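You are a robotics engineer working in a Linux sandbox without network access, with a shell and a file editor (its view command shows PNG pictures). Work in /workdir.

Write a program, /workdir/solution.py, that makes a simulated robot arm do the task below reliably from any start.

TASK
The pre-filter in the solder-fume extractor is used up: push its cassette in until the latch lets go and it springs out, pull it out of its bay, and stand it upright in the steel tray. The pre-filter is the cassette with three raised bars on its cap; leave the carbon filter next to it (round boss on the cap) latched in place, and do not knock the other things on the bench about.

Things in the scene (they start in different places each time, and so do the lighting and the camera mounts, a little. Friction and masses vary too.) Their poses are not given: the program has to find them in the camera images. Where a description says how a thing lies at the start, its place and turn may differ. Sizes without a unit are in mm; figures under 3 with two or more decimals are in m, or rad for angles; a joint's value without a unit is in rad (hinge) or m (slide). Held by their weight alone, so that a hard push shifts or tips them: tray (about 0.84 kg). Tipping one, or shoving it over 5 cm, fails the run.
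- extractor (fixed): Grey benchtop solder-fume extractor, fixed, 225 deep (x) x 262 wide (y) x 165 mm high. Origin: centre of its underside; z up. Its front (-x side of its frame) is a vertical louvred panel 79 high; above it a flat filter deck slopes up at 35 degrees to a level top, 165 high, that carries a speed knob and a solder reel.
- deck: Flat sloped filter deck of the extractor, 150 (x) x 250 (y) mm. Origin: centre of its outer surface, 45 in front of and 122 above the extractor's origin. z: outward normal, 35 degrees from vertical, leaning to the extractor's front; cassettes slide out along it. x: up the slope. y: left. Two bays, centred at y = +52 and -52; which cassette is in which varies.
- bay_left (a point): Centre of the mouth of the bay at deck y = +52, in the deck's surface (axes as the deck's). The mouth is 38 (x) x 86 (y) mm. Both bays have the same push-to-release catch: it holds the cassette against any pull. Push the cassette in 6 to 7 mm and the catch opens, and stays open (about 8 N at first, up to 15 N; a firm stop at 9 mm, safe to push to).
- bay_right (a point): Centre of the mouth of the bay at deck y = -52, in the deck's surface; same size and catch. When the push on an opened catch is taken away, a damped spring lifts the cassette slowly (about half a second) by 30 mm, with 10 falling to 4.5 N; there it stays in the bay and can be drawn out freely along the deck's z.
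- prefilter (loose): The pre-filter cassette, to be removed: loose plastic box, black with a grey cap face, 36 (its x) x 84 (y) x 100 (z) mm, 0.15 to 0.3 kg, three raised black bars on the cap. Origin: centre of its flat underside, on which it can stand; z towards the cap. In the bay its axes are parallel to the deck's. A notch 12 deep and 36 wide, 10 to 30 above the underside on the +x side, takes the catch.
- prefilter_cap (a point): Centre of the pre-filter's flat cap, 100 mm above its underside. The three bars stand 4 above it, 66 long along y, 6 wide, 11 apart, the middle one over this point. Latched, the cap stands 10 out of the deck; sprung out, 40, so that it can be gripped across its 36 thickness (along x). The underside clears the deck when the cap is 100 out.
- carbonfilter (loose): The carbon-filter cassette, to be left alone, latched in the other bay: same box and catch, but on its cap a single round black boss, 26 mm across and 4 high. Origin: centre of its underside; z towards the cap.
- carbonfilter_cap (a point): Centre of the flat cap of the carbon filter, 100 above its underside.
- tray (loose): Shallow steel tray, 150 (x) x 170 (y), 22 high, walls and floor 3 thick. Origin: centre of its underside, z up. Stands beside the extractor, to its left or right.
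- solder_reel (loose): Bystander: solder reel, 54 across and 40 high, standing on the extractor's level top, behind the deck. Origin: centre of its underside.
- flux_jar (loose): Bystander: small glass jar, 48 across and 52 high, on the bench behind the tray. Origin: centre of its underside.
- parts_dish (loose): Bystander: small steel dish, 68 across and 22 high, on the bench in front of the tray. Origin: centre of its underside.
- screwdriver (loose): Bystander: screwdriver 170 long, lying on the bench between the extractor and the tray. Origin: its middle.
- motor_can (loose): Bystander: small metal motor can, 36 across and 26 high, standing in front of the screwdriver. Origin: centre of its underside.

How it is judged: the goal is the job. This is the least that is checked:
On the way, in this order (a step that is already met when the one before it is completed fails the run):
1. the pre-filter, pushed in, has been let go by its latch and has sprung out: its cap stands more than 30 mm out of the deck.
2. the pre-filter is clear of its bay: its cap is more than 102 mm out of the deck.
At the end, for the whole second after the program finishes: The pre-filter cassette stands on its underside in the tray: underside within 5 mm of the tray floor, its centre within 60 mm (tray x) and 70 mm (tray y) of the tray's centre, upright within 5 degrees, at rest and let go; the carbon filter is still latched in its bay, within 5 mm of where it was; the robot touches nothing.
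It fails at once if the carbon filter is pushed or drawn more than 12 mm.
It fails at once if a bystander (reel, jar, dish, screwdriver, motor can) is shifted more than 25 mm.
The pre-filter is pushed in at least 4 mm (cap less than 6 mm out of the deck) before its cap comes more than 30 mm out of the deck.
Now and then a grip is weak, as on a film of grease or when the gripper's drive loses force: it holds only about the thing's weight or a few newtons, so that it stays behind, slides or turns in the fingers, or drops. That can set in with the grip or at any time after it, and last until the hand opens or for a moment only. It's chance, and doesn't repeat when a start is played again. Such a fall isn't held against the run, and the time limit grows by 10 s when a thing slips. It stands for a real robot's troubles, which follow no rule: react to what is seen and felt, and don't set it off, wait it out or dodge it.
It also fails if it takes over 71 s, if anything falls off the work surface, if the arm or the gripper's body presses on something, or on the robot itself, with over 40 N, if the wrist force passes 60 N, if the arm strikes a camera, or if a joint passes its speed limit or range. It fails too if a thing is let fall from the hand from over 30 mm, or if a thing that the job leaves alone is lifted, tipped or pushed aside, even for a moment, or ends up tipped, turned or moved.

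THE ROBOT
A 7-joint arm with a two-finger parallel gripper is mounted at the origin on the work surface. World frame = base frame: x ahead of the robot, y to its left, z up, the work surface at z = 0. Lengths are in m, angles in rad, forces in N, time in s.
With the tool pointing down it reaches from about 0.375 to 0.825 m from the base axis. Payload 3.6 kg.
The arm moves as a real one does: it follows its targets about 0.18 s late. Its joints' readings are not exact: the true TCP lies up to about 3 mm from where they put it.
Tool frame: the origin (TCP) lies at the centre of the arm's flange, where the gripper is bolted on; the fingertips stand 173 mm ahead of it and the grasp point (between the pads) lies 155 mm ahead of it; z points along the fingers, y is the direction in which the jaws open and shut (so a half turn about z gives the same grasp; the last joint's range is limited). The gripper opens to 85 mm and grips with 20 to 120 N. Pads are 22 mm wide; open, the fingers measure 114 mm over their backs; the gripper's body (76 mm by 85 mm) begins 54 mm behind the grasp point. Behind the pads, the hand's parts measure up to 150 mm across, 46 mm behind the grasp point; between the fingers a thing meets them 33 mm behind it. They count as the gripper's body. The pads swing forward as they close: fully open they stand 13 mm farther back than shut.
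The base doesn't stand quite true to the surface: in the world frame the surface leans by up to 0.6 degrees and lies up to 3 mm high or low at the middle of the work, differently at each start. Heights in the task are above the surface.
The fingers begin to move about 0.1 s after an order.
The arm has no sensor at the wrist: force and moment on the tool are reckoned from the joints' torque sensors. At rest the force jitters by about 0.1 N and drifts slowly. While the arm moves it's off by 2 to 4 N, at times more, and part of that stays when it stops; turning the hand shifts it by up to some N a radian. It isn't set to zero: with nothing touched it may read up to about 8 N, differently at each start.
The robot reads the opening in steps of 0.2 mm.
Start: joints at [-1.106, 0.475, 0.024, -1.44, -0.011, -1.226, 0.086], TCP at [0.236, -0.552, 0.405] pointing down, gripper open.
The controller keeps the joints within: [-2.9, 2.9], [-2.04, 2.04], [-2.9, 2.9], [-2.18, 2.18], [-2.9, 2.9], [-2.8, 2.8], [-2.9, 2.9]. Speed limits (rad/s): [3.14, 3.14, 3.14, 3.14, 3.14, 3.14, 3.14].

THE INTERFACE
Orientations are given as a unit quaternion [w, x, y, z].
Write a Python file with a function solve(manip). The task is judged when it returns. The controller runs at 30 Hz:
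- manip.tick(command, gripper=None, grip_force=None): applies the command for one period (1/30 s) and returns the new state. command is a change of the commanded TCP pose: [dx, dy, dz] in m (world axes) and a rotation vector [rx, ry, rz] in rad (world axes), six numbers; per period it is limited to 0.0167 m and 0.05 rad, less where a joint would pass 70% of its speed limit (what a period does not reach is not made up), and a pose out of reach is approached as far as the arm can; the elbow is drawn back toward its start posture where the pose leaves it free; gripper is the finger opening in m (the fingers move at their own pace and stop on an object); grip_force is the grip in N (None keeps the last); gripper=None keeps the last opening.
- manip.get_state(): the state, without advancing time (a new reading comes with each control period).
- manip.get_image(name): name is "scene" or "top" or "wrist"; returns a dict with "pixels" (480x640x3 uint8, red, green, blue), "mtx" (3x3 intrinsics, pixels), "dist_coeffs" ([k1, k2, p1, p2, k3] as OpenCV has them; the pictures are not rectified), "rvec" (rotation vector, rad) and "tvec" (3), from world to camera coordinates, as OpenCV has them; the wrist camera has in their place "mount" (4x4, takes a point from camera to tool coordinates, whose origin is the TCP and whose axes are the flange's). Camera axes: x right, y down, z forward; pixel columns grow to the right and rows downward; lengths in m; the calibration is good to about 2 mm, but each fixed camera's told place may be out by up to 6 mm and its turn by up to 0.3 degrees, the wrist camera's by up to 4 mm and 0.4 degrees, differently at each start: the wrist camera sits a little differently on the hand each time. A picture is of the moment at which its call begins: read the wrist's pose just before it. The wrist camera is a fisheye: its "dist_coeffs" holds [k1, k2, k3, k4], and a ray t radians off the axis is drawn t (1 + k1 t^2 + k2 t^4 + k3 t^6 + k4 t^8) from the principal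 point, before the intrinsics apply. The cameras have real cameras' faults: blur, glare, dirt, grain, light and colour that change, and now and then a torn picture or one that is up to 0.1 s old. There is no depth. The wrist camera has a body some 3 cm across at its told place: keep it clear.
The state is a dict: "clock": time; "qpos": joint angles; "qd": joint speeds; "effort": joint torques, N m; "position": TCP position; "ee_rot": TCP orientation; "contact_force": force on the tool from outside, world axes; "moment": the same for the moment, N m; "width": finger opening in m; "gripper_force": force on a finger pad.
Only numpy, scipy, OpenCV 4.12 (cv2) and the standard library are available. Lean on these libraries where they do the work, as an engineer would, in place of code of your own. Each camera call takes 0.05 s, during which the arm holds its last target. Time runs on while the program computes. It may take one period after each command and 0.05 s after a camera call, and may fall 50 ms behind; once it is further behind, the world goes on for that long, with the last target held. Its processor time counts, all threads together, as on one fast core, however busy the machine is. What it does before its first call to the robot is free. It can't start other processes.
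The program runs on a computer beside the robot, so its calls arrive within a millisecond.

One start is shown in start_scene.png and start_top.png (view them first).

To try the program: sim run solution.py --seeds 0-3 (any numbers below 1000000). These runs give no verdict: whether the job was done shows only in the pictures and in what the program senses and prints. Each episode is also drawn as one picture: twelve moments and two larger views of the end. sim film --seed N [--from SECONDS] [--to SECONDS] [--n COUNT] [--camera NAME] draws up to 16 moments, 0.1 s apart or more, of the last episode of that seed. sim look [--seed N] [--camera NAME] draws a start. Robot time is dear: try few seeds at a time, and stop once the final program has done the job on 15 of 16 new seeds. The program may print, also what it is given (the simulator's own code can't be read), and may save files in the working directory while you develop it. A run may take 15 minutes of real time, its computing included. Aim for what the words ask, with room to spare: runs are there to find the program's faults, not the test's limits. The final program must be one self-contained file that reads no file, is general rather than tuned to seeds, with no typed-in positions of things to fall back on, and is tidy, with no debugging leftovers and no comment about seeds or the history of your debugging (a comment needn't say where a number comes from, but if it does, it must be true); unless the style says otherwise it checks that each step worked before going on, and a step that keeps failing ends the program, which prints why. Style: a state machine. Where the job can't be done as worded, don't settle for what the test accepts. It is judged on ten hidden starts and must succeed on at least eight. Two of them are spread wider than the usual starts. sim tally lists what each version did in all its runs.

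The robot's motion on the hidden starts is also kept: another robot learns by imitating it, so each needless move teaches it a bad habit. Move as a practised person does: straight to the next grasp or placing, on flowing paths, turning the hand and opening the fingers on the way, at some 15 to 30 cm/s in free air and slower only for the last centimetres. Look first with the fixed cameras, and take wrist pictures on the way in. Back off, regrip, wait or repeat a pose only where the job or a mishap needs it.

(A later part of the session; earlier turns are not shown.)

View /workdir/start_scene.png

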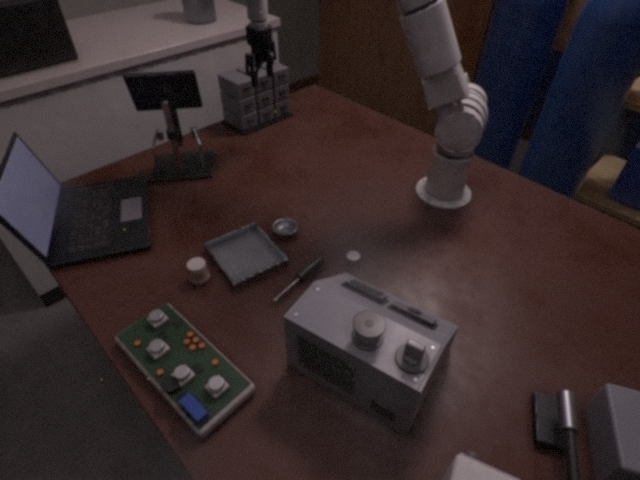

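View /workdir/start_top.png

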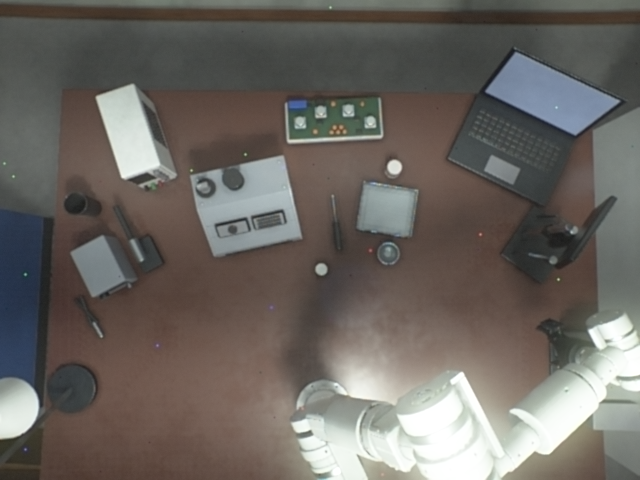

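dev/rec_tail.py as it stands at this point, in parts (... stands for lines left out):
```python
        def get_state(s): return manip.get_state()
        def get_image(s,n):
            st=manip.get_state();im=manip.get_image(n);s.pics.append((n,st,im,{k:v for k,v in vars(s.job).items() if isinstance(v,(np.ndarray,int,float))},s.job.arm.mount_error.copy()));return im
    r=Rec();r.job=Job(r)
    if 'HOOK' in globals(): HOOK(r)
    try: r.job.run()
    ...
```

```bash
cd /workdir; cp solution.py dev/v2.py; cat > solution.py <<'E'
"""Take the pre-filter cassette out of the fume extractor and stand it in the tray.

A state machine (class Job):
    survey > approach > push > release > grasp > draw > carry > set_down > let_go
A grip that slips in the bay leads to regrip, a cassette that shifts in the hand to realign, and
one that falls to search > inspect > pick_up > stand_up.

The top camera finds the extractor and the tray. The wrist camera matches models of edges to refine
the bay on the way in and to watch the cassette. Poses are 4x4 matrices; lengths in m, angles in rad.
"""
import itertools
from collections import Counter, deque

import cv2
import numpy as np
from numpy.linalg import inv, norm
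from scipy.interpolate import BSpline
from scipy.optimize import least_squares
from scipy.spatial.transform import Rotation

cv2.setNumThreads(1)


# ---------------------------------------------------------------- geometry

def pose(rot=np.eye(3), at=(0, 0, 0)):
    matrix = np.eye(4)
    matrix[:3, :3], matrix[:3, 3] = rot, at
    return matrix


def shift(x=0., y=0., z=0.):
    return pose(at=(x, y, z))


def turn(axis, angle):
    return pose(Rotation.from_euler(axis, angle).as_matrix())


def apply(frame, points):
    return np.asarray(points, float) @ frame[:3, :3].T + frame[:3, 3]


def difference(a, b=np.eye(4)):
    """The move from pose b to pose a: a translation and a rotation vector."""
    return np.r_[a[:3, 3] - b[:3, 3], Rotation.from_matrix(a[:3, :3] @ b[:3, :3].T).as_rotvec()]


def moved(frame, move):
    return pose(Rotation.from_rotvec(move[3:]).as_matrix() @ frame[:3, :3], frame[:3, 3] + move[:3])


def heading(vector):
    return np.arctan2(vector[1], vector[0])


def capped(vector, limit):
    return vector * min(1., limit / max(norm(vector), 1e-12))


UP = np.array([0, 0, 1.])

# The extractor and the tray.
SLOPE = np.radians(35)
DECK = shift(-.045, 0, .122) @ turn('y', -SLOPE)    # in the extractor's frame
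HOUSING = np.array([.1125, .131, .205])             # half depth, half width, height with the reel
BAY_Y = .052
BEZEL = .0238, .0477                                # half sizes of the dark frame round a bay
LATCHED, SPRUNG = .010, .040                        # cap above the deck
TRAY_FLOOR = .003

# The cassette; its origin is the centre of its underside.
THICKNESS, LENGTH, HEIGHT, BARS = .036, .084, .100, .004
SEAMS, PLEATS = (.070, .090), (.025, .065)          # markings on its sides, measured down from the cap
MIDDLE = HEIGHT / 2 * UP

# The hand. "Hand" poses are those of the grasp point, "tool" poses those of the flange.
GRASP = shift(z=.155)
TIP, PAD_HALF_WIDTH = .018, .011                    # shut fingertips ahead of the grasp point
DOWN = pose([[0, -1, 0], [-1, 0, 0], [0, 0, -1]])   # pointing down, jaws along x, camera to the right
OPEN, WIDE_OPEN = .062, .086
GRIP, TIGHT_GRIP = 25., 70.

PERIOD = 1 / 30
FAST, TOUCH_SPEED, LOWER_SPEED = .28, .025, .018
MIN_SUPPORT = .12                                   # below this an edge match is not believed
TRIES = 5


class Failure(Exception):
    """The job cannot go on."""


# ---------------------------------------------------------------- pictures

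class View:
    """A picture with its camera model. The wrist camera also needs its pose in the world."""

    def __init__(self, shot, camera=None):
        self.pixels = shot['pixels']
        self.lens = np.asarray(shot['mtx'], float), np.asarray(shot['dist_coeffs'], float)
        self.fisheye = camera is not None
        if camera is None:
            camera = inv(pose(Rotation.from_rotvec(np.ravel(shot['rvec'])).as_matrix(), np.ravel(shot['tvec'])))
        self.camera = camera
        self.gradient = None

    def project(self, points):
        local = apply(inv(self.camera), np.reshape(points, (-1, 3)))
        if self.fisheye:
            pixels = cv2.fisheye.distortPoints(local[:, None, :2] / np.maximum(local[:, None, 2:], 1e-3), *self.lens)
        else:
            pixels = cv2.projectPoints(local, np.zeros(3), np.zeros(3), *self.lens)[0]
        return pixels.reshape(*np.shape(points)[:-1], 2).astype(np.float32)

    def eye(self, frame):
        """The camera's place in a frame."""
        return apply(inv(frame), self.camera[:3, 3])

    def ray(self, frame, point):
        """Unit vector from a point of the frame toward the camera, in the frame's axes."""
        return (self.eye(frame) - point) / norm(self.eye(frame) - point)

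    def plan(self, frame, shape, res):
        """Lab picture of the frame's xy plane, centred on its origin: x to the right, y down."""
        step = 8
        ys, xs = (((np.arange(-1, n // step + 1) + .5) * step - n / 2) * res for n in shape)
        x, y = np.meshgrid(xs, ys)
        grid = cv2.resize(self.project(apply(frame, np.dstack([x, y, 0 * x]))), None, fx=step, fy=step)
        picture = cv2.remap(self.pixels, grid[step:-step, step:-step], None, cv2.INTER_LINEAR,
                            borderMode=cv2.BORDER_REPLICATE)
        return cv2.cvtColor(picture, cv2.COLOR_RGB2LAB).astype(np.float32)

    def find_edges(self, blur=1.1, hidden=()):
        """Prepare the gradient of the log brightness, blank where the `hidden` convex solids are seen."""
        grey = cv2.cvtColor(self.pixels, cv2.COLOR_RGB2GRAY).astype(np.float32)
        grey = np.log(cv2.GaussianBlur(grey, None, blur) + 20)
        self.gradient = np.dstack([cv2.Sobel(grey, -1, 1, 0), cv2.Sobel(grey, -1, 0, 1)]) * (blur / 8)
        for corners in hidden:
            cv2.fillConvexPoly(self.gradient, cv2.convexHull(self.project(corners).astype(np.int32)), (0, 0))
        return self

    def support(self, model, frames):
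        """How well the model's edges lie on the picture's at each of the poses; at most 1."""
        points = model.points.reshape(-1, 3) @ frames[:, :3, :3].transpose(0, 2, 1) + frames[:, None, :3, 3]
        pixels = self.project(points)
        shape = (len(frames), *model.points.shape[:2], 2)
        gradient = cv2.remap(self.gradient, pixels, None, cv2.INTER_LINEAR).reshape(shape).mean(2)
        along = pixels.reshape(shape)[:, :, -1] - pixels.reshape(shape)[:, :, 0]
        across = (gradient[..., 1] * along[..., 0] - gradient[..., 0] * along[..., 1]) / (norm(along, axis=-1) + .5)
        across = np.where(model.signed, across, np.abs(across))
        return (across / (np.abs(across) + .06)).mean(1)

    def align(self, model, frame, steps, counts, centre=np.zeros(3), rounds=6):
        """Best pose near `frame` and its support: a grid search, then ever finer ones.

        Each step is a shift and a turn about `centre` in the frame; the grid goes `counts` of them each way.
        """
        steps = np.array(steps, float)
        for _ in range(rounds + 1):
            moves = np.array(list(itertools.product(*(range(-n, n + 1) for n in counts)))) @ steps
            frames = np.tile(np.eye(4), (len(moves), 1, 1))
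            frames[:, :3, :3] = Rotation.from_rotvec(moves[:, 3:]).as_matrix()
            frames[:, :3, 3] = moves[:, :3] + centre - frames[:, :3, :3] @ centre
            frames = frame @ frames
            scores = self.support(model, frames)
            frame = frames[scores.argmax()]
            steps, counts = steps * .65, [1] * len(steps)
        return frame, scores.max()


def slide(x=0., y=0., z=0.):
    """A step for View.align that shifts."""
    return x, y, z, 0, 0, 0


def spin(x=0., y=0., z=0.):
    """A step for View.align that turns."""
    return 0, 0, 0, x, y, z


# ---------------------------------------------------------------- edge models for the wrist camera

class Edges:
    """Edges to look for, given as (start, end, signed, number of pieces); every piece has one vote.

    A signed edge has its darker side on the left as the picture shows it. Pieces that one of the
    boxes (low corner, high corner) hides from the eye are left out.
    """

    def __init__(self, lines, eye=None, boxes=()):
        points, signed = [], []
        for start, end, sign, count in lines:
            points.append(np.linspace(start, end, 6 * count + 1)[1::2].reshape(count, 3, 3))
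            signed += [sign] * count
        self.points, self.signed = np.concatenate(points), np.array(signed)
        for box in boxes:
            middle = self.points[:, 1]
            crossings = (np.array(box)[:, None] - middle) / (eye - middle + 1e-9)
            seen = np.maximum(crossings.min(0).max(1), 0) + .004 > crossings.max(0).min(1)
            self.points, self.signed = self.points[seen], self.signed[seen]


def sides(x, y, z, half_x, half_y, eye):
    """A level rectangle's sides, anticlockwise: start, end, and whether the eye is outside that side."""
    corners = np.array([[1, 1, 0], [-1, 1, 0], [-1, -1, 0], [1, -1, 0]]) * (half_x, half_y, 0) + (x, y, z)
    for start, end in zip(corners, np.roll(corners, -1, axis=0)):
        yield start, end, np.cross(end - start, eye - start)[2] < 0


def cassette_lines(y, cap, depth, eye, bars=True):
    """Edges and boxes of a cassette seen from above, its cap at height `cap` and `depth` of its body showing."""
    lines = []
    boxes = [((-THICKNESS / 2, y - LENGTH / 2, cap - depth), (THICKNESS / 2, y + LENGTH / 2, cap))]
    for start, end, facing in sides(0, y, cap, THICKNESS / 2, LENGTH / 2, eye):
        narrow = norm(end - start) < LENGTH - .001
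        lines.append((end, start, facing and narrow, 6))
        if depth > 2 * LATCHED:
            lines.append((start, start - depth * UP, False, round(depth / .012)))
        if depth >= HEIGHT:
            lines.append((start - depth * UP, end - depth * UP, False, 8))
            if narrow:
                lines.append((start - SEAMS[0] * UP, end - SEAMS[0] * UP, False, 3))
    if bars:
        for x in (-.011, 0, .011):
            boxes.append(((x - .003, y - .033, cap), (x + .003, y + .033, cap + BARS)))
            for start, end, facing in sides(x, y, cap, .003, .033, eye):
                long = norm(end - start) > .01
                rise = BARS * UP * (long or not facing)
                lines.append((start + rise, end + rise, not long, 4 if long else 2))
    else:
        angles = np.linspace(0, 2 * np.pi, 13)
        boss = np.c_[.0133 * np.cos(angles), y + .0133 * np.sin(angles), np.full(13, cap + BARS / 2)]
        lines += [(start, end, True, 1) for start, end in zip(boss, boss[1:])]
    return lines, boxes


def cassette_edges(view, cassette, depth=HEIGHT):
    eye = view.eye(cassette)
    lines, boxes = cassette_lines(0, HEIGHT, depth, eye)
    return Edges(lines, eye, boxes)


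def deck_edges(view, deck, side, cap):
    """The deck with the pre-filter in the bay on `side`, its cap so far out."""
    eye = view.eye(deck)
    lines, boxes = [((-.075, -.12, 0), (-.075, .12, 0), False, 12)], []
    for bay, height in ((side, cap), (-side, LATCHED)):
        y, outer = bay * BAY_Y, bay * HOUSING[1]
        cassette, solids = cassette_lines(y, height, height, eye, bars=bay == side)
        lines += cassette + [((-.075, outer, 0), (.075, outer, 0), False, 14)]
        lines += [(start, end, True, 6) for start, end, _ in sides(0, y, .0005, *BEZEL, eye)]
        boxes += solids
    return Edges(lines, eye, boxes)


def finger_edges():
    """The shut fingers, drawn as (y, z) in mm in the plane of the pads' sides that face the camera."""
    dark_outlines = ([(14.2, 134), (13.7, 157), (11.6, 161.7), (7.1, 161.7), (7.1, 140)],
                     [(-7, 140), (-7, 161.7), (-9.4, 161.6), (-11.6, 157), (-11.6, 138.5), (-14.2, 134)],
                     [(1.45, 140), (1.45, 172.5), (-1.45, 172.5), (-1.45, 140)])
    lines = [((PAD_HALF_WIDTH, -.007, .1727), (PAD_HALF_WIDTH, .007, .1727), False, 3)]
    for outline in dark_outlines:
        points = np.c_[np.full(len(outline), PAD_HALF_WIDTH), np.divide(outline, 1000)]
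        lines += [(a, b, True, 1 + int(norm(b - a) / .01)) for a, b in zip(points, points[1:])]
    return Edges(lines)


def hand_solids(tool, width):
    """Corners of boxes that cover the hand as the wrist camera sees it."""
    half = width / 2
    tip = .174 - .013 * (width / .085) ** 2.5
    boxes = [((-.03, .03), (-.05, .05), (.07, .088))]
    for s in (-1, 1):
        boxes += [((-.011, .012), (s * half, s * (half + .008)), (tip - .04, tip)),
                  ((-.011, .013), (s * (half + .005), s * (half + .016)), (tip - .05, tip - .012)),
                  ((0, .02), (s * (half + .002), s * .075), (.09, tip - .056))]
    return [apply(tool, list(itertools.product(*box))) for box in boxes]


# ---------------------------------------------------------------- survey with the top camera

REACH_CENTRE = .6, 0.   # middle of the part of the bench that the arm can work on


def detail(picture, res):
    return cv2.GaussianBlur(picture, None, .002 / res) - cv2.GaussianBlur(picture, None, .012 / res)


def deck_template(side, res):
    """The two cassettes from above, the pre-filter on `side`."""
    fine = .0005
    x, y = np.meshgrid(np.arange(-.05, .05, fine) + fine / 2, np.arange(-.12, .12, fine) + fine / 2)
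    picture = np.ones_like(x, np.float32)
    for bay in (1, -1):
        across = np.abs(y - bay * BAY_Y)
        picture[(x > -.019) & (x < .026) & (across < .044)] = .1
        picture[(np.abs(x) < .017) & (across < .040)] = .75
        if bay == side:
            for bar in (-.011, 0, .011):
                picture[(np.abs(x - bar) < .003) & (across < .033)] = .1
        else:
            picture[np.hypot(x, across) < .013] = .2
    picture = cv2.GaussianBlur(picture, None, .002 / fine)
    picture = cv2.resize(picture, None, fx=fine / res * np.cos(SLOPE), fy=fine / res, interpolation=cv2.INTER_AREA)
    return detail(picture, res)


def peak(scores, frame, res):
    """The frame moved to the highest score of a map that is centred on it, and that score."""
    _, score, _, place = cv2.minMaxLoc(scores)
    return frame @ shift(*(np.array(place) - (np.array(scores.shape[::-1]) - 1) / 2) * res), score


def blank(scores, frame, res, point, radius):
    """Clear a map that is centred on the frame round a point of the world."""
    centre = apply(inv(frame), point)[:2] / res + np.array(scores.shape[::-1]) / 2
    cv2.circle(scores, centre.astype(int), round(radius / res), 0, -1)


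def best(found):
    """Of tuples (pose, score, ...), the one with the highest score."""
    return max(found, key=lambda item: item[1])


def find_deck(view):
    """The deck's pose, how well it matches, and the pre-filter's side (+1 left, -1 right)."""
    caps = apply(DECK, LATCHED * UP)
    res, found = .004, []
    pair = (deck_template(1, res) + deck_template(-1, res)) / 2
    housing = np.ones((81, 97), np.float32)     # the grey housing is less red than the bench round it
    housing[8:-8, 33:89] = 0
    rows, columns = (np.subtract(housing.shape, pair.shape) + 1) // 2
    for yaw in np.radians(np.arange(-48, 49, 4)):
        frame = shift(*REACH_CENTRE, caps[2]) @ turn('z', yaw)
        lab = view.plan(frame, (256, 176), res)
        scores = cv2.matchTemplate(detail(lab[..., 0], res), pair, cv2.TM_CCOEFF_NORMED)
        red = cv2.copyMakeBorder(lab[..., 1], rows, rows, columns, columns, cv2.BORDER_REPLICATE)
        scores += cv2.matchTemplate(red, housing, cv2.TM_CCOEFF_NORMED)[:scores.shape[0], :scores.shape[1]]
        found.append(peak(scores, frame, res))
    rough = best(found)[0]

    res, found = .002, []
    templates = {side: deck_template(side, res) for side in (1, -1)}
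    for yaw in np.radians(np.arange(-5, 5.1, .5)):
        frame = rough @ turn('z', yaw)
        picture = detail(view.plan(frame, (136, 56), res)[..., 0], res)
        for side, template in templates.items():
            found.append((*peak(cv2.matchTemplate(picture, template, cv2.TM_CCOEFF_NORMED), frame, res), side))
    frame, score, side = best(found)
    return frame @ shift(*-caps) @ DECK, score, side


def find_tray(view, deck):
    """The tray's pose, to within a quarter turn, and its score: four straight rims round a plain grey floor."""
    res, rim, found = .004, .022, []
    for yaw in np.radians(np.arange(-45, 45, 3)):
        frame = shift(*REACH_CENTRE, rim) @ turn('z', yaw)
        lab = cv2.GaussianBlur(view.plan(frame, (288, 192), res)[..., :2] * np.float32([.25, 1]), None, .7)
        rim_x, rim_y = (np.minimum(cv2.magnitude(*cv2.split(cv2.blur(cv2.Sobel(lab, -1, *order), size))), 60)
                        for order, size in (((1, 0), (1, 33)), ((0, 1), (33, 1))))
        busy = np.abs(cv2.Laplacian(cv2.GaussianBlur(lab[..., 0], None, 1.5), -1, ksize=3))
        red_inside, red_near, red_far = (cv2.blur(lab[..., 1], (n, n)) for n in (33, 45, 55))
        red_around = (red_far * 55 ** 2 - red_near * 45 ** 2) / (55 ** 2 - 45 ** 2)
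        floor = np.clip((red_around - red_inside) / 5, .1, 1) / (1 + cv2.blur(np.minimum(busy, 10), (27, 27)))
        blank(floor, frame, res, (deck @ inv(DECK))[:3, 3], .19)
        for a, b in ((18, 21), (21, 18)):       # the rims' distances from the centre, in cells
            rims = np.roll(rim_x, a, 1) * np.roll(rim_x, -a, 1) * np.roll(rim_y, b, 0) * np.roll(rim_y, -b, 0)
            found.append(peak((floor * np.sqrt(np.sqrt(rims)))[24:-24, 24:-24], frame, res))
    tray, score = best(found)
    return tray @ shift(z=-rim), score


# ---------------------------------------------------------------- finding a fallen cassette

def find_change(before, after, bay):
    """The place on the bench where two top pictures differ most, apart from the emptied bay."""
    frame, res, shape = shift(*REACH_CENTRE, THICKNESS), .004, (256, 176)
    change = np.log(after.plan(frame, shape, res) + 20) - np.log(before.plan(frame, shape, res) + 20)
    change = cv2.GaussianBlur(change * np.float32([1, 6, 6]), None, 1)
    change = np.abs(change - cv2.blur(change, (121, 121))).max(2)
    eye = after.camera[:3, 3]
    blank(change, frame, res, eye + (bay[:3, 3] - eye) * (eye[2] - THICKNESS) / (eye[2] - bay[2, 3]), .056)
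    return peak(cv2.blur(np.minimum(change, .4), (21, 21))[:, 6:-6], frame, res)[0][:2, 3]


def loose_edges(view, cassette):
    """A cassette in any attitude: its box, and the markings of the faces that the camera sees well."""
    eye, lines = view.eye(cassette), []
    for start, end, _ in sides(0, 0, HEIGHT, THICKNESS / 2, LENGTH / 2, eye):
        depths = [0, HEIGHT]
        outward = np.cross(end - start, UP) / norm(end - start)
        if outward @ view.ray(cassette, (start + end) / 2) > .3:
            depths.append(SEAMS[0])
            if abs(outward[0]) > .5:
                depths.append(SEAMS[1])
                left, right = start + (end - start) / 14, end - (end - start) / 14
                pleats = [left - PLEATS[0] * UP, right - PLEATS[0] * UP, right - PLEATS[1] * UP, left - PLEATS[1] * UP]
                lines += [(a, b, True) for a, b in zip(pleats, pleats[1:] + pleats[:1])]
        lines += [(start, start - HEIGHT * UP, False)] + [(start - d * UP, end - d * UP, False) for d in depths]
    if view.ray(cassette, HEIGHT * UP)[2] > .3:
        lines += [(a, b, False) for x in (-.011, 0, .011) for a, b, _ in sides(x, 0, HEIGHT + BARS, .003, .033, eye)]
    ends = view.project(apply(cassette, [line[:2] for line in lines]))
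    counts = np.round(norm(ends[:, 1] - ends[:, 0], axis=1) / 10).astype(int)
    box = (-THICKNESS / 2, -LENGTH / 2, 0), (THICKNESS / 2, LENGTH / 2, HEIGHT)
    return Edges([(*line, count) for line, count in zip(lines, counts) if count], eye, [box])


def fit_loose(view, cassette, steps, counts, rounds=6):
    """Align a loose cassette; the score grows with the length of edge that is found."""
    cassette, _ = view.align(loose_edges(view, cassette), cassette, steps, counts, MIDDLE, rounds)
    model = loose_edges(view, cassette)
    return cassette, (view.support(model, cassette[None])[0] - .15) * len(model.points)


def level_steps(cassette, size):
    """Steps along the bench and about the vertical."""
    return [slide(*size * cassette[0, :3]), slide(*size * cassette[1, :3]), spin(*30 * size * cassette[2, :3])]


def refine_loose(view, cassette, hidden):
    """The pose of a loose cassette and its score. It is taken to lie level unless it is clearly aslant."""
    ray = view.ray(cassette, MIDDLE)
    steps = np.diag([.0015, .0015, .0015, .06, .06, .06])
    steps[np.abs(ray).argmax(), :3] = .006 * ray
    steps[3 + np.abs(ray).argmax()] /= 3
    for blur in (2., 1.1):
        cassette, score = fit_loose(view.find_edges(blur, hidden), cassette, steps * blur / 1.5, [1] * 6)
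    tilt = np.cross(np.round(cassette[2, :3]), cassette[2, :3])
    if norm(tilt) < .1:
        level = cassette @ shift(*MIDDLE) @ moved(np.eye(4), np.r_[0, 0, 0, tilt]) @ shift(*-MIDDLE)
        cassette, _ = fit_loose(view, level, level_steps(level, .001) + [slide(*.003 * ray)], (3, 3, 1, 1))
    return cassette, score


def find_loose(view, spot, hidden):
    """The fallen cassette near a spot on the bench: upright, on a narrow side or flat, either way round."""
    view.find_edges(2.5, hidden)
    candidates = []
    for rest, tall in ((np.eye(4), HEIGHT), (turn('x', np.pi / 2), LENGTH), (turn('y', np.pi / 2), THICKNESS)):
        found = []
        for yaw in np.radians(np.arange(0, 180 if tall == HEIGHT else 360, 12)):
            cassette = shift(*spot, tall / 2 + .005) @ turn('z', yaw) @ rest @ shift(*-MIDDLE)
            found.append(fit_loose(view, cassette, level_steps(cassette, .004), (9, 9, 0), rounds=3))
        first = best(found)[0]
        reversed_ends = [item for item in found if item[0][:3, 2] @ first[:3, 2] < 0]
        candidates += [first, best(reversed_ends)[0]] if reversed_ends else [first]
    return best(refine_loose(view, cassette, hidden) for cassette in candidates)


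# ---------------------------------------------------------------- the arm

# Joint origins and axes, each in the frame of the link before it.
LINKS = np.array([[0, 0, .2478], [0, .0709, 0], [0, 0, .4887], [0, -.0607, 0],
                  [0, 0, .396], [0, -.0558, 0], [0, 0, .1431]])
AXES = np.array([[0, 0, 1], [0, 1, 0], [0, 0, 1], [0, -1, 0], [0, 0, 1], [0, -1, 0], [0, 0, 1.]])
LIMITS = np.array([2.9, 2.04, 2.9, 2.18, 2.9, 2.8, 2.9])
# Spheres (x, y, z, radius, in the tool frame) round the hand behind its pads, the camera and the wrist.
HAND_SPHERES = np.array([[0, .055, .11, .025], [0, -.055, .11, .025], [0, 0, .07, .05],
                         [.074, .018, .031, .025], [0, 0, 0, .05], [0, 0, -.14, .09]])


def kinematics(joints):
    """The tool's pose and its Jacobian."""
    rot, at, axes, origins = np.eye(3), np.zeros(3), [], []
    for link, axis, joint in zip(LINKS, AXES, Rotation.from_rotvec(AXES * joints[:, None]).as_matrix()):
        at = at + rot @ link
        axes.append(rot @ axis)
        origins.append(at)
        rot = rot @ joint
    return pose(rot * (-1, -1, 1), at), np.vstack([np.cross(axes, at - np.array(origins)).T, np.transpose(axes)])


def posture(hand, joints, home):
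    """Joint angles for a hand pose, drawn toward `home` as the controller draws them, and how far they miss it."""
    tool, weight = hand @ inv(GRASP), np.array([100, 100, 100, 30, 30, 30])
    fit = least_squares(lambda q: np.r_[weight * difference(kinematics(q)[0], tool), .3 * (q - home)],
                        np.clip(joints, -LIMITS, LIMITS),
                        lambda q: np.vstack([weight[:, None] * kinematics(q)[1], .3 * np.eye(7)]),
                        bounds=(-LIMITS, LIMITS), max_nfev=15)
    return fit.x, norm(fit.fun[:6]) / 100


def path_poses(waypoints, start_speed=0., end_speed=0., settle=0., acceleration=.7):
    """One pose for each period along a flowing path through (pose, speed limit) waypoints; corners are cut.

    The last pose is held for `settle` seconds.
    """
    frames, speeds = zip(*waypoints)
    base = frames[len(frames) // 2]
    nodes = [np.r_[difference(frame, base), speed] for frame, speed in zip(frames, speeds)]
    degree = min(2, len(nodes) - 1)
    knots = np.r_[[0] * degree, np.linspace(0, 1, len(nodes) - degree + 1), [1] * degree]
    samples = BSpline(knots, nodes, degree)(np.linspace(0, 1, 240))
    moves, speed = samples[:, :6], samples[:, 6]
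    strides = np.diff(moves, axis=0)
    lengths = np.maximum(norm(strides[:, :3], axis=1), .25 * norm(strides[:, 3:], axis=1)) + 1e-8
    speed[0], speed[-1] = start_speed, end_speed
    gained = 2 * acceleration * np.r_[0, np.cumsum(lengths)]
    speed = np.sqrt(np.min(speed ** 2 + np.abs(gained[:, None] - gained), axis=1))
    times = np.r_[0, np.cumsum(2 * lengths / (speed[1:] + speed[:-1]))]
    for time in np.arange(PERIOD, times[-1] + PERIOD + settle, PERIOD):
        yield moved(base, np.array([np.interp(time, times, column) for column in moves.T]))


def over(frame, tips, lean):
    """The hand on the frame's z axis, leaning to the left about its x, the shut fingertips `tips` above it."""
    reach = TIP * np.cos(lean) + PAD_HALF_WIDTH * abs(np.sin(lean))
    return frame @ shift(z=tips + reach) @ turn('x', -lean) @ DOWN


def swing(start, end, end_speed=FAST):
    """Waypoints from one hand pose to another, above the things on the bench and round the robot's base."""
    waypoints = [(start, FAST), (end, end_speed)]
    if norm((end - start)[:2, 3]) > .2:
        angle = heading(end[:2, 3]) - heading(start[:2, 3])
        radius = (norm(start[:2, 3]) + norm(end[:2, 3]) + .1) / 2 / np.cos(angle / 4) ** 2
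        bearing = heading(start[:2, 3]) + .55 * angle
        middle = moved(start, .5 * difference(end, start))
        middle[:3, 3] = radius * np.cos(bearing), radius * np.sin(bearing), .29
        waypoints.insert(1, (middle, FAST))
    return waypoints


class Arm:
    """Steers the hand to absolute poses, in the terms of the arm's own readings."""

    def __init__(self, manip):
        self.manip = manip
        self.read(manip.get_state())
        self.home, self.start = self.joints, self.hand
        self.previous = self.hand       # the hand one period ago
        self.aim = self.tool            # where the tool will come to rest
        self.sent = deque(maxlen=24)    # recent commands, with their times
        self.unloaded = self.force      # the force reading with nothing touched
        self.mount_error = np.zeros(3)  # of the wrist camera, in the tool frame

    def read(self, state):
        self.clock, self.width, self.pad_force = state['clock'], state['width'], state['gripper_force']
        self.joints, self.force = np.array(state['qpos']), np.array(state['contact_force'])
        self.tool = pose(Rotation.from_quat(state['ee_rot'], scalar_first=True).as_matrix(), state['position'])
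        self.hand = self.tool @ GRASP

    @property
    def goal(self):
        return self.aim @ GRASP

    @property
    def load(self):
        return self.force - self.unloaded

    @property
    def solids(self):
        return hand_solids(self.tool, self.width)

    def pending(self):
        """The part of the commands that the arm, a critically damped follower, has yet to make."""
        times, moves = zip(*self.sent)
        age = np.maximum(self.clock - np.array(times) - .013, 0) / .079
        return ((1 + age) * np.exp(-age)) @ np.array(moves)

    def step(self, hand, opening=None, grip=None, free=True):
        """One period toward the pose. In free air, drift in the position and force readings is taken out."""
        if free:
            self.unloaded = self.unloaded + .12 * self.load
        move = difference(hand @ inv(GRASP), self.aim)
        move *= min(1., .016 / max(norm(move[:3]), 1e-9), .048 / max(norm(move[3:]), 1e-9))
        self.previous = self.hand
        self.read(self.manip.tick(move, opening, grip))
        self.sent.append((self.clock, move))
        self.aim = moved(self.aim, move)
        if free:
            self.aim = moved(self.aim, .12 * (difference(self.tool, self.aim) + self.pending()))

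    def follow(self, waypoints, opening=None, settle=0., max_load=np.inf):
        """Run a path. Stops, and returns False, if the hand meets more than `max_load`."""
        for hand in path_poses(waypoints, settle=settle):
            self.step(hand, opening)
            if norm(self.load) > max_load:
                self.step(self.previous, free=False)
                return False
        return True

    def hold(self, seconds, opening, grip=None):
        """Stay where the hand is while the fingers move."""
        hand = self.hand
        for _ in range(round(seconds / PERIOD)):
            self.step(hand, opening, grip, free=False)

    def look(self):
        """A wrist picture, placed in the world."""
        self.read(self.manip.get_state())
        shot = self.manip.get_image('wrist')
        return View(shot, self.tool @ shift(*self.mount_error) @ np.asarray(shot['mount']))

    def calibrate(self, view):
        """Correct the wrist camera's place, in this picture too, by where it sees the shut fingers."""
        seen, score = view.align(finger_edges(), self.tool, [slide(y=.0007), slide(z=.001)], (10, 17))
        if score < .3:
            return
        error, ray = (inv(self.tool) @ seen)[:3, 3], view.ray(self.tool, (GRASP @ shift(z=TIP))[:3, 3])
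        error = error - ray * (error @ ray)     # nothing is learnt along the line of sight
        self.mount_error = self.mount_error - error
        view.camera = shift(*self.tool[:3, :3] @ -error) @ view.camera

    def strain(self, hands):
        """How far the joints must turn to go through these poses; infinite if one is out of reach."""
        joints, turned = self.joints, 0.
        for start, end in zip([self.hand] + hands, hands):
            move = difference(end, start)
            for share in np.linspace(0, 1, 2 + int(norm(move[3:]) / .5))[1:]:
                last, (joints, miss) = joints, posture(moved(start, share * move), joints, self.home)
                turned += norm(joints - last)
                if miss > .004:
                    return np.inf
        return turned + 10 * max(0., np.max(np.abs(joints) - LIMITS) + .2)


# ---------------------------------------------------------------- the job

class Job:
    """The state machine: each state is a method that returns the next state."""

    def __init__(self, manip):
        self.arm = Arm(manip)
        self.overview = None                # the first top picture
        self.deck = self.tray = None        # poses
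        self.side = 0                       # the pre-filter's bay: +1 left, -1 right
        self.lean = 0.                      # of the hand against the cassette, about the jaws' axis
        self.sprung = False                 # whether the cassette is known to have sprung out
        self.held = self.held_seen = None   # the cassette in the hand: as known, and as the camera has it
        self.span = self.firm = 0.          # the opening and the pad force of the present grip
        self.place = None                   # where the cassette is to stand
        self.spot = self.loose = None       # where a fallen cassette is: roughly, and its pose

    def run(self):
        state, visits = self.survey, Counter()
        while state:
            visits[state] += 1
            if visits[state] > TRIES:
                raise Failure(f'the step "{state.__name__}" keeps failing')
            self.say(state.__name__)
            state = state()
        self.say('the pre-filter stands in the tray')

    def say(self, text):
        print(f'{self.arm.clock:5.1f} s  {text}')

    # ---- poses

    @property
    def bay(self):
        return self.deck @ shift(y=self.side * BAY_Y)

    def over_bay(self, tips):
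        return over(self.bay, tips, self.lean)

    def tips_height(self, hand):
        return (inv(self.over_bay(0)) @ hand)[:3, 3] @ (self.over_bay(0)[:3, :3].T @ self.bay[:3, 2])

    def drawn(self, hand):
        """Height of the held cassette's underside above the deck."""
        return (inv(self.bay) @ hand @ self.held)[2, 3]

    def choose_lean(self):
        """Lean the hand outward if drawing the cassette straight would cramp the elbow."""
        joints = self.arm.home.copy()
        joints[[0, 3, 5, 6]] = heading(self.bay[:2, 3]), -1.9, -.6, np.pi / 2
        options = []
        for lean in np.sign(self.deck[1, 3]) * np.radians([0, 12, 24]):
            joints, miss = posture(over(self.bay, .09, lean), joints, self.arm.home)
            options.append((max(abs(joints[3]), 2.05) + 20 * miss + .05 * abs(lean), lean))
        return min(options)[1]

    def has_room(self, hand, floor):
        """Whether the hand stays off the extractor, and above a height."""
        centres, radii = apply(hand @ inv(GRASP), HAND_SPHERES[:, :3]), HAND_SPHERES[:, 3]
        gaps = norm(np.maximum(np.abs(apply(DECK @ inv(self.deck), centres)) - HOUSING, 0), axis=1)
        return np.all(gaps > radii + .005) and np.all(centres[:, 2] - radii > floor)

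    # ---- senses

    def sight_deck(self, view, cap, span, all_axes):
        """The deck's pose and support, searching `span` along it and, if so told, its depth and turn too."""
        centre = np.array([0, self.side * BAY_Y - .03, LATCHED])
        steps, counts = [slide(x=.002), slide(y=.002)], [round(span / .002)] * 2
        if all_axes:
            steps, counts = steps + [slide(*.005 * view.ray(self.deck, centre)), spin(z=.012)], counts + [0, 0]
        return view.align(deck_edges(view, self.deck, self.side, cap), self.deck, steps, counts, centre)

    def sight_cap(self, view, lowest, highest):
        """The best support for the pre-filter's cap within a range of heights."""
        frames = np.array([self.bay @ shift(z=cap - HEIGHT) for cap in np.arange(lowest, highest, .0005)])
        return view.support(cassette_edges(view, frames[0], LATCHED), frames).max()

    def sight_held(self, depth, sink, sway, tilt=0.):
        """Where the camera sees the cassette in the hand, searching so far along its z and y and about its x.

        Also returns how many times better that fits than where it was last seen.
        """
        view = self.arm.look().find_edges(hidden=self.arm.solids)
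        cassette = self.arm.hand @ self.held_seen
        model = cassette_edges(view, cassette, depth)
        steps, counts = [slide(z=.0015), slide(y=.001), slide(x=.0005)], [round(sink / .0015), round(sway / .001), 0]
        if tilt:
            steps, counts = steps + [spin(x=.045)], counts + [round(tilt / .045)]
        seen, score = view.align(model, cassette, steps, counts, np.array([0, -.035, HEIGHT]))
        print('DBG held', (difference(inv(cassette) @ seen)[:4] * 1e3).round(1), round(score, 2), round(view.support(model, cassette[None])[0], 2), round(self.arm.pad_force, 1))
        return inv(self.arm.hand) @ seen, score / max(view.support(model, cassette[None])[0], MIN_SUPPORT)

    def shifted_in_hand(self):
        """Whether two pictures agree that the cassette has slid or turned; if so, its place in the hand is updated."""
        for search in ((.009, .003, .2), (.027, .008, .45)):
            seen, gain = self.sight_held(HEIGHT, *search)
            move = difference(inv(self.held_seen) @ seen)
            if gain < 1.4 or (abs(move[2]) < .006 and abs(move[3]) < .08):
                return False
        self.held, self.held_seen = seen @ inv(self.held_seen) @ self.held, seen
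        return True

    def touching_cap(self):
        return (self.arm.width < .004 and self.arm.pad_force > 1.5) or self.arm.load @ self.bay[:3, 2] > 7

    def holding(self):
        return self.arm.width > self.span - .004

    def squeeze(self):
        """A tighter grip if the pads' force sags, as it does when the cassette slides; else no change."""
        if self.arm.pad_force > self.firm - 4:
            return None
        self.say('the grip sags: squeezing harder')
        self.firm = 0.
        return TIGHT_GRIP

    def give_way(self):
        """A small move across the bay's axis that eases a sideways load."""
        load = self.bay[:3, :3].T @ self.arm.load * (1, 1, 0)
        return self.bay[:3, :3] @ capped((load - capped(load, 4.5)) * .0006 * PERIOD, .0004)

    # ---- states of the job

    def survey(self):
        """Find the deck, the pre-filter's bay and the tray in the top picture."""
        self.overview = View(self.arm.manip.get_image('top'))
        self.deck, deck_score, self.side = find_deck(self.overview)
        self.tray, tray_score = find_tray(self.overview, self.deck)
        if deck_score < .35 or tray_score < 6:
            self.say('the extractor or the tray is not clearly seen')
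            return self.survey
        self.say(f'deck at {self.deck[:2, 3].round(3)}, tray at {self.tray[:2, 3].round(3)}, '
                 f'pre-filter on the {"left" if self.side > 0 else "right"}')
        return self.approach

    def approach(self):
        """Swing to the bay and go down its axis, shutting the fingers and taking pictures on the way."""
        arm = self.arm
        self.lean = self.choose_lean()
        waypoints = swing(arm.goal, self.over_bay(.14), .2)
        waypoints += [(self.over_bay(.07), .12), (self.over_bay(LATCHED + BARS + .007), .04)]
        planned, surveyed, correction = self.bay, self.deck, np.eye(4)
        looks, sightings, bars_lead = [.10, .07, .045], [], 0.
        for hand in path_poses(waypoints, end_speed=TOUCH_SPEED):
            correction = moved(correction, .25 * difference(inv(planned) @ self.bay, correction))
            arm.step(planned @ correction @ inv(planned) @ hand, 0., GRIP)
            height = self.tips_height(arm.hand)
            if norm((inv(self.bay) @ arm.hand)[:2, 3]) > .05:
                continue
            if height < .05 and self.touching_cap():
                break
            if looks and height < looks[0]:
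                looks.pop(0)
                view = arm.look()
                arm.calibrate(view.find_edges())
                view.find_edges(1.1 if sightings else 1.5, arm.solids)
                deck, score = self.sight_deck(view, LATCHED, .018 if len(sightings) < 2 else .008, True)
                print('DBG deck', (difference(inv(self.deck) @ deck)[[0, 1, 2, 5]] * 1e3).round(1), round(score, 2), (arm.mount_error * 1e3).round(1))
                if score < MIN_SUPPORT:
                    continue
                sightings.append(difference(deck, surveyed))
                self.deck = moved(surveyed, np.median(sightings, axis=0)) if len(sightings) > 2 else deck
                bars_lead += score - view.support(deck_edges(view, deck, -self.side, LATCHED), deck[None])[0]
                if bars_lead < -.04:
                    self.say('the bars are on the other cassette')
                    self.side = -self.side
                    return self.approach
        if not sightings:
            self.say('the wrist camera did not see the bay')
            return self.approach
        return self.push

    def push(self):
        """Feel for the cap, then push it in past the point at which the catch opens."""
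        arm = self.arm
        height = self.tips_height(arm.goal)
        while not self.touching_cap():
            height -= TOUCH_SPEED * PERIOD
            if height < 0:
                if self.held is None:
                    raise Failure('the fingertips did not meet the cap')
                self.say('the bay is empty')
                return self.search
            arm.step(self.over_bay(height), 0.)
        touch = (self.tips_height(arm.previous) + self.tips_height(arm.hand)) / 2
        self.sprung = touch > SPRUNG - .008
        if self.sprung:
            return self.release
        while touch - self.tips_height(arm.hand) < .0085 and arm.load @ self.bay[:3, 2] < 20:
            brisk = touch - .0095
            height = max(height - .04 * PERIOD, brisk) if height > brisk else height - .005 * PERIOD
            if height < touch - .015:
                raise Failure('the arm does not follow the push')
            arm.step(self.over_bay(height), free=False)
        print('DBG touch', round(touch, 4), round(touch - self.tips_height(arm.hand), 4), round(arm.load @ self.bay[:3, 2], 1))
        self.deck = self.deck @ shift(z=touch - LATCHED - BARS)
        return self.release

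    def release(self):
        """Take the push away, opening the fingers once they are clear, and make sure the cassette has sprung out."""
        arm = self.arm
        for hand in path_poses([(arm.goal, .15), (self.over_bay(SPRUNG + BARS + .010), .15)], settle=.35):
            height = self.tips_height(arm.hand)
            self.sprung |= height > LATCHED + BARS + .005 and arm.width < .004 and arm.pad_force > .3
            clear = height > SPRUNG - .004
            arm.step(hand, OPEN if clear else None, free=clear)
        view = arm.look().find_edges(hidden=arm.solids)
        self.sprung |= self.sight_cap(view, SPRUNG - .005, SPRUNG + .005) > self.sight_cap(view, 0, LATCHED + .005)
        if not self.sprung:
            self.say('the cassette does not stand out')
            arm.hold(.5, 0.)
            return self.push
        deck, score = self.sight_deck(view, SPRUNG, .004, False)
        if score > MIN_SUPPORT:
            self.deck = moved(self.deck, .7 * difference(deck, self.deck))
        return self.grasp

    def grasp(self):
        """Go down over the cassette and close on it, letting the hand centre itself."""
        arm = self.arm
        hand = self.over_bay(.006)
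        if not arm.follow([(arm.goal, .15), (hand, .1)], OPEN, max_load=15):
            self.say('something is in the way of the fingers')
            return self.release
        steady = 0
        for _ in range(45):
            ease = self.give_way()
            hand = shift(*ease) @ hand
            arm.step(hand, 0., GRIP, free=arm.width > THICKNESS + .006)
            steady = steady + 1 if arm.width < THICKNESS + .002 and norm(ease) < 6e-5 else 0
            if steady >= 3:
                break
        print('DBG grasp', arm.width, round(arm.pad_force, 1), ((inv(self.bay) @ hand)[:3, 3] * 1e3).round(1), arm.load.round(1))
        if abs(arm.width - THICKNESS) > .004:
            self.say('the fingers did not close on the cassette')
            self.sprung = False
            arm.hold(.4, OPEN)
            return self.release
        if arm.pad_force < .8 * GRIP:
            self.say('the grip is weak')
            return self.regrip
        self.deck = self.deck @ shift(x=(inv(self.bay) @ arm.hand)[0, 3])   # the jaws have found its middle
        self.span, self.firm = THICKNESS, arm.pad_force
        self.held = self.held_seen = inv(arm.hand) @ self.bay @ shift(z=SPRUNG - HEIGHT)
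        self.held_seen = self.sight_held(SPRUNG, .003, .005)[0]
        return self.draw

    def draw(self):
        """Pull the cassette out along the bay's axis, feeling and watching that it comes with the hand."""
        arm = self.arm
        start, axis = arm.goal, self.bay[:3, 2]
        end = shift(*axis * (.012 - self.drawn(start))) @ start
        ease, looked = np.zeros(3), False
        for hand in path_poses([(start, .1), (end, .1)], end_speed=.1):
            ease += self.give_way()
            arm.step(shift(*ease) @ hand, free=False)
            slipped = not self.holding() or arm.pad_force < self.firm - 6
            if not looked and self.drawn(arm.hand) > -.028:
                looked = True
                seen, gain = self.sight_held(SPRUNG, .024, .001)
                slipped |= (inv(self.held_seen) @ seen)[2, 3] < -.007 and gain > 1.5
            if slipped or norm(arm.load) > 35:
                self.say('the cassette slips in the fingers' if slipped else 'the cassette sticks in its bay')
                return self.regrip
        return self.carry

    def carry(self):
        """Lift it clear of the deck, turning it upright, and take it to the tray."""
        start = self.arm.goal @ self.held
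        toward = np.sign((inv(self.deck) @ self.tray)[1, 3])
        beside = self.deck @ shift(0, toward * (HOUSING[1] + .06), .05) @ turn('y', SLOPE)
        self.place = shift(*self.tray[:2, 3], TRAY_FLOOR) @ turn('z', np.clip(heading(self.tray[:2, 0]), -.4, .4))
        return self.bring([(start, .12), (start @ shift(.004, 0, .03) @ turn('y', .2 * SLOPE), .2), (beside, FAST),
                           (self.place @ shift(z=.09), .25)], start_speed=.1, look=True)

    def bring(self, route, start_speed=0., look=False):
        """Take the cassette along the route and on down to just above the tray's floor. Returns the next state."""
        arm = self.arm
        route = route + [(self.place @ shift(z=.045), .14), (self.place @ shift(z=.009), .04)]
        waypoints = [(cassette @ inv(self.held), speed) for cassette, speed in route]
        for hand in path_poses(waypoints, start_speed, LOWER_SPEED):
            arm.step(hand, 0., self.squeeze())
            if not self.holding():
                self.say('the cassette has dropped')
                return self.search
            x, y, height = (inv(self.place) @ arm.hand @ self.held)[:3, 3]
            if height < .045 and np.hypot(x, y) < .03 and arm.load[2] > 10:
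                break
            if look and height < .08 and np.hypot(x, y) < .09:
                look = False
                if self.shifted_in_hand():
                    self.say('the cassette has shifted in the fingers')
                    return self.realign
        return self.set_down

    def set_down(self):
        """Lower it until the tray bears it."""
        arm = self.arm
        hand = arm.goal
        while arm.load[2] < 6 and (hand @ self.held)[2, 3] > -.012:
            hand = shift(z=-LOWER_SPEED * PERIOD) @ hand
            arm.step(hand)
            if not self.holding():
                break
        print('DBG down', (arm.hand @ self.held)[:3, 3].round(4))
        return self.let_go

    def let_go(self):
        """Open, rise clear and see that it stands."""
        arm = self.arm
        hand, standing = arm.hand, self.place.copy()
        standing[:3, 3] = (hand @ self.held)[:3, 3].clip((-1, -1, -.003), (1, 1, .009))
        arm.hold(.25, min(self.span + .026, WIDE_OPEN))
        arm.follow([(hand, .2), (shift(*.035 * (UP - hand[:3, 2])) @ hand, .2)], settle=.2)
        view = arm.look().find_edges(hidden=arm.solids)
        steps = [slide(x=.002), slide(y=.002), slide(z=.004), spin(z=.03)]
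        seen, score = view.align(cassette_edges(view, standing), standing, steps, (3, 6, 1, 0))
        print('DBG final', (difference(inv(standing) @ seen) * 1e3).round(1), round(score, 2))
        if score > .28:
            return None
        self.say('the cassette is not seen standing')
        self.spot = standing[:2, 3]
        return self.inspect

    # ---- states for mishaps

    def regrip(self):
        """Let the cassette slide back onto its spring, first taking it well into the bay if it is nearly out."""
        arm = self.arm
        if self.held is not None and self.holding() and self.drawn(arm.hand) > -.03:
            deeper = shift(*self.bay[:3, 2] * (-.035 - self.drawn(arm.hand))) @ arm.hand
            if not arm.follow([(arm.hand, .06), (deeper, .06)], settle=.2, max_load=15):
                return self.draw
        arm.hold(.4, OPEN)
        return self.grasp

    def realign(self):
        """Go on down, with the cassette as it now sits in the hand."""
        return self.bring([(self.arm.goal @ self.held, .15)])

    def search(self):
        """Get the arm out of the top camera's way and see what has changed on the bench."""
        arm = self.arm
        arm.follow([(arm.goal, FAST)] + swing(shift(z=.1) @ arm.goal, arm.start), WIDE_OPEN, settle=.2)
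        self.spot = find_change(self.overview, View(arm.manip.get_image('top')), self.bay)
        return self.inspect

    def inspect(self):
        """Look from above how the cassette lies."""
        arm = self.arm
        hover = over(shift(self.spot[0], self.spot[1] + .03), .2, 0)
        arm.follow(swing(arm.goal, hover), WIDE_OPEN, settle=.4)
        self.loose, score = find_loose(arm.look(), self.spot, arm.solids)
        print('DBG loose', apply(self.loose, MIDDLE).round(3), self.loose[2, :3].round(2), round(score, 1))
        if score < 12:
            self.say('no cassette is seen there')
            return self.search
        self.spot = apply(self.loose, MIDDLE)[:2]
        in_tray = np.abs((inv(self.tray) @ self.loose)[:2, 3]).max() < .055
        return None if in_tray and self.loose[2, 2] > .999 else self.pick_up

    def choose_grip(self):
        """A hand pose in the fallen cassette's frame from which it can be stood up, and the span of that grip."""
        up = np.round(self.loose[2, :3])
        if up[2] > 0:
            span, grips = THICKNESS, [shift(z=HEIGHT - .016) @ DOWN]
        else:   # near the cap, leaning over it, so that the hand is still above the bench when it stands
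            span, tall = (LENGTH, THICKNESS) if up[0] else (THICKNESS, LENGTH)
            corner = turn('z', heading(up) - np.pi / 2) @ shift(0, tall / 2 - .017, .075)
            grips = [corner @ turn('x', -lean) @ DOWN for lean in np.radians([60, 70])]
        options = [(self.arm.strain([shift(z=.12) @ self.loose @ grip, self.loose @ grip]), grip)
                   for grip in grips + [grip @ turn('z', np.pi) for grip in grips]
                   if self.has_room(self.loose @ grip, 0)]
        strain, grip = min(options, key=lambda option: option[0], default=(np.inf, None))
        if np.isinf(strain):
            raise Failure('the fallen cassette lies where the hand cannot take it')
        return grip, span

    def pick_up(self):
        """Grip the fallen cassette. If a finger lands on it, as it may across its length, try a hair to the side."""
        arm = self.arm
        grip, self.span = self.choose_grip()
        standoff = self.loose @ grip @ shift(z=-.06)
        high = pose(standoff[:3, :3], (*standoff[:2, 3], arm.goal[2, 3]))
        arm.follow([(arm.goal, FAST), (high, FAST), (standoff, .15)], settle=.4)
        self.loose = refine_loose(arm.look(), self.loose, arm.solids)[0]
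        print('DBG refined', apply(self.loose, MIDDLE).round(3), self.loose[2, :3].round(2))
        for aside in (0, .0009, -.0009, .0018, -.0018):
            hand = self.loose @ grip @ shift(y=aside)
            above = hand @ shift(z=-.04)
            arm.follow([(arm.goal, .1), (above, .1)], settle=.3)
            entered = arm.follow([(above, TOUCH_SPEED), (hand, TOUCH_SPEED)], settle=.2, max_load=8)
            print('DBG enter', aside, entered, ((inv(hand) @ arm.hand)[:3, 3] * 1e3).round(1))
            if entered or (inv(hand) @ arm.hand)[2, 3] > -.008:
                arm.hold(.6, 0., TIGHT_GRIP)
                if abs(arm.width - self.span) < .004:
                    self.held, self.firm = inv(arm.hand) @ self.loose, 0.
                    return self.stand_up
                arm.hold(.6, WIDE_OPEN)
                break
        self.say('the fingers did not get round the cassette')
        arm.follow([(arm.goal, .1), (standoff, .2), (high, FAST)])
        return self.inspect

    def stand_up(self):
        """Lift it and turn it upright over the tray, facing the way that suits the arm best."""
        arm = self.arm
        lifted = shift(z=.16) @ arm.goal
        options = []
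        for yaw in np.radians(np.arange(0, 360, 30)):
            place = self.tray @ shift(z=TRAY_FLOOR) @ turn('z', yaw)
            hand = place @ inv(self.held)
            if self.has_room(hand, .02):
                wrist = apply(hand, -.3 * UP)   # best kept near the base, where the bench is free
                options.append((arm.strain([lifted, shift(z=.12) @ hand, hand]) + 8 * norm(wrist[:2]), place))
        strain, self.place = min(options, key=lambda option: option[0], default=(np.inf, None))
        if np.isinf(strain):
            raise Failure('the arm cannot stand the cassette in the tray with this grip')
        above = self.place @ shift(z=.12) @ inv(self.held)
        route = [(arm.goal, .1), (lifted, .2), (moved(lifted, .5 * difference(above, lifted)), .2), (above, .2)]
        return self.bring([(hand @ self.held, speed) for hand, speed in route])


def solve(manip):
    try:
        Job(manip).run()
    except Failure as failure:
        print(f'stopped: {failure}')
E
python3 - <<'E'
s=open('/workdir/solution.py').read()
s=s.replace("return (inv(self.over_bay(0)) @ hand)[:3, 3] @ (self.over_bay(0)[:3, :3].T @ self.bay[:3, 2])","return (hand - self.over_bay(0))[:3, 3] @ self.bay[:3, 2]")
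open('/workdir/solution.py','w').write(s)
E
sed -i 's/^    r=Rec();r.job/    r=Rec();r.job/' dev/rec_tail.py
python3 dev/t17.py d16 d17 d18 d20 d21
dev/go.sh 19 | grep -v -E "saved|printed|drawn"; dev/go.sh 17 dev/hook2.py d| grep -v -E "saved|printed|drawn"
```

```text
d16 [0.502 0.294] [0.496 0.298 0.044] [0. 1. 0.] 16.47 1.9s
d17 [ 0.554 -0.11 ] [ 0.559 -0.115  0.028] [-1.  0.  0.] 28.28 1.8s
d18 [0.446 0.014] [0.43  0.012 0.025] [-0.99 -0.04 -0.14] 24.48 1.9s
d20 [0.474 0.006] [0.471 0.009 0.032] [-0.98  0.1  -0.19] 39.56 1.7s
d21 [ 0.482 -0.102] [ 0.497 -0.1    0.055] [0. 0. 1.] 34.61 1.7s
seed 19: ran (13.28 s, 0.3 s of it while the program computed)
  peaks (forces smoothed over 0.04 s; joint_speed as a share of its limit): {'wrist_N': 13.01, 'joint_speed': 0.39}
      0.0 s  survey
      0.0 s  deck at [ 0.515 -0.196], tray at [0.65 0.25], pre-filter on the right
      0.0 s  approach
    DBG deck [-3.6 -8.3 -0.6 -5.7] 0.51 [1.5 2.7 1.1]
    DBG deck [-0.2 -0.4  0.8 -1.2] 0.43 [1.7 2.9 1.2]
    DBG deck [ 0.7 -0.3 -2.  -2.4] 0.34 [1.4 2.7 1. ]
      3.4 s  push
    DBG touch 0.0165 0.0086 14.3
      4.3 s  release
      5.3 s  grasp
    DBG grasp 0.0356 32.6 [ 0.  -0.  26.9] [-1.4  1.2  1.3]
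    DBG held [ 0.4  2.4 -3.2 -0. ] 0.2 0.15 32.6
      6.2 s  draw
    DBG held [ 0.1  0.6 -0.4  0. ] 0.22 0.22 32.1
      7.2 s  carry
    DBG held [  0.1  -1.   -1.  -15.6] 0.36 0.34 32.0
     10.2 s  set_down
    DBG down [0.6496 0.2524 0.0055]
     10.8 s  let_go
    DBG final [-0.   0.2 -2.4  0.   0.  -6.4] 0.59
     11.9 s  the pre-filter stands in the tray
1 run
seed 17: stopped at 25.24 s: the arm or the gripper's body pressed on something with over 40 N (gripper body on extractor_c1) (25.24 s, 2.47 s of it while the program computed)
  peaks (forces smoothed over 0.04 s; joint_speed as a share of its limit): {'wrist_N': 41.16, 'joint_speed': 0.48}
      0.0 s  survey
      0.0 s  deck at [0.55  0.216], tray at [ 0.551 -0.317], pre-filter on the left
      0.0 s  approach
    DBG deck [ 3.  -8.9  0.8 -1.7] 0.52 [-0.1  2.1  0.2]
    DBG deck [ 0.4 -0.1  1.  -0.3] 0.48 [-0.1  2.1  0.2]
    DBG deck [0.4 0.4 0.3 0.1] 0.46 [-0.2  1.9  0.2]
      5.7 s  push
    DBG touch 0.014 0.0087 11.5
      6.7 s  release
      7.6 s  grasp
    DBG grasp 0.0356 32.5 [ 0.  0. 24.] [-0.7 -5.1  3.7]
    DBG held [ 0.4  3.3 -3.1 -0. ] 0.26 0.09 32.5
      8.6 s  draw
    HOOK frac 0.46399999999999997
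    DBG held [ 0.   1.  -2.8 -0. ] 0.29 0.29 31.9
      9.5 s  carry
    HOOK drop at [0.519 0.046 0.161]
     10.9 s  the grip sags: squeezing harder
     11.3 s  the cassette has dropped
     11.3 s  search
     14.0 s  inspect
    DBG loose [ 0.504 -0.061  0.046] [-0.31 -0.25  0.92] 17.7
     16.9 s  pick_up
    DBG refined [ 0.51  -0.055  0.055] [-0.57 -0.35  0.74]
    DBG enter 0 False [ 0.4  0.5 -5.8]
1 run
```

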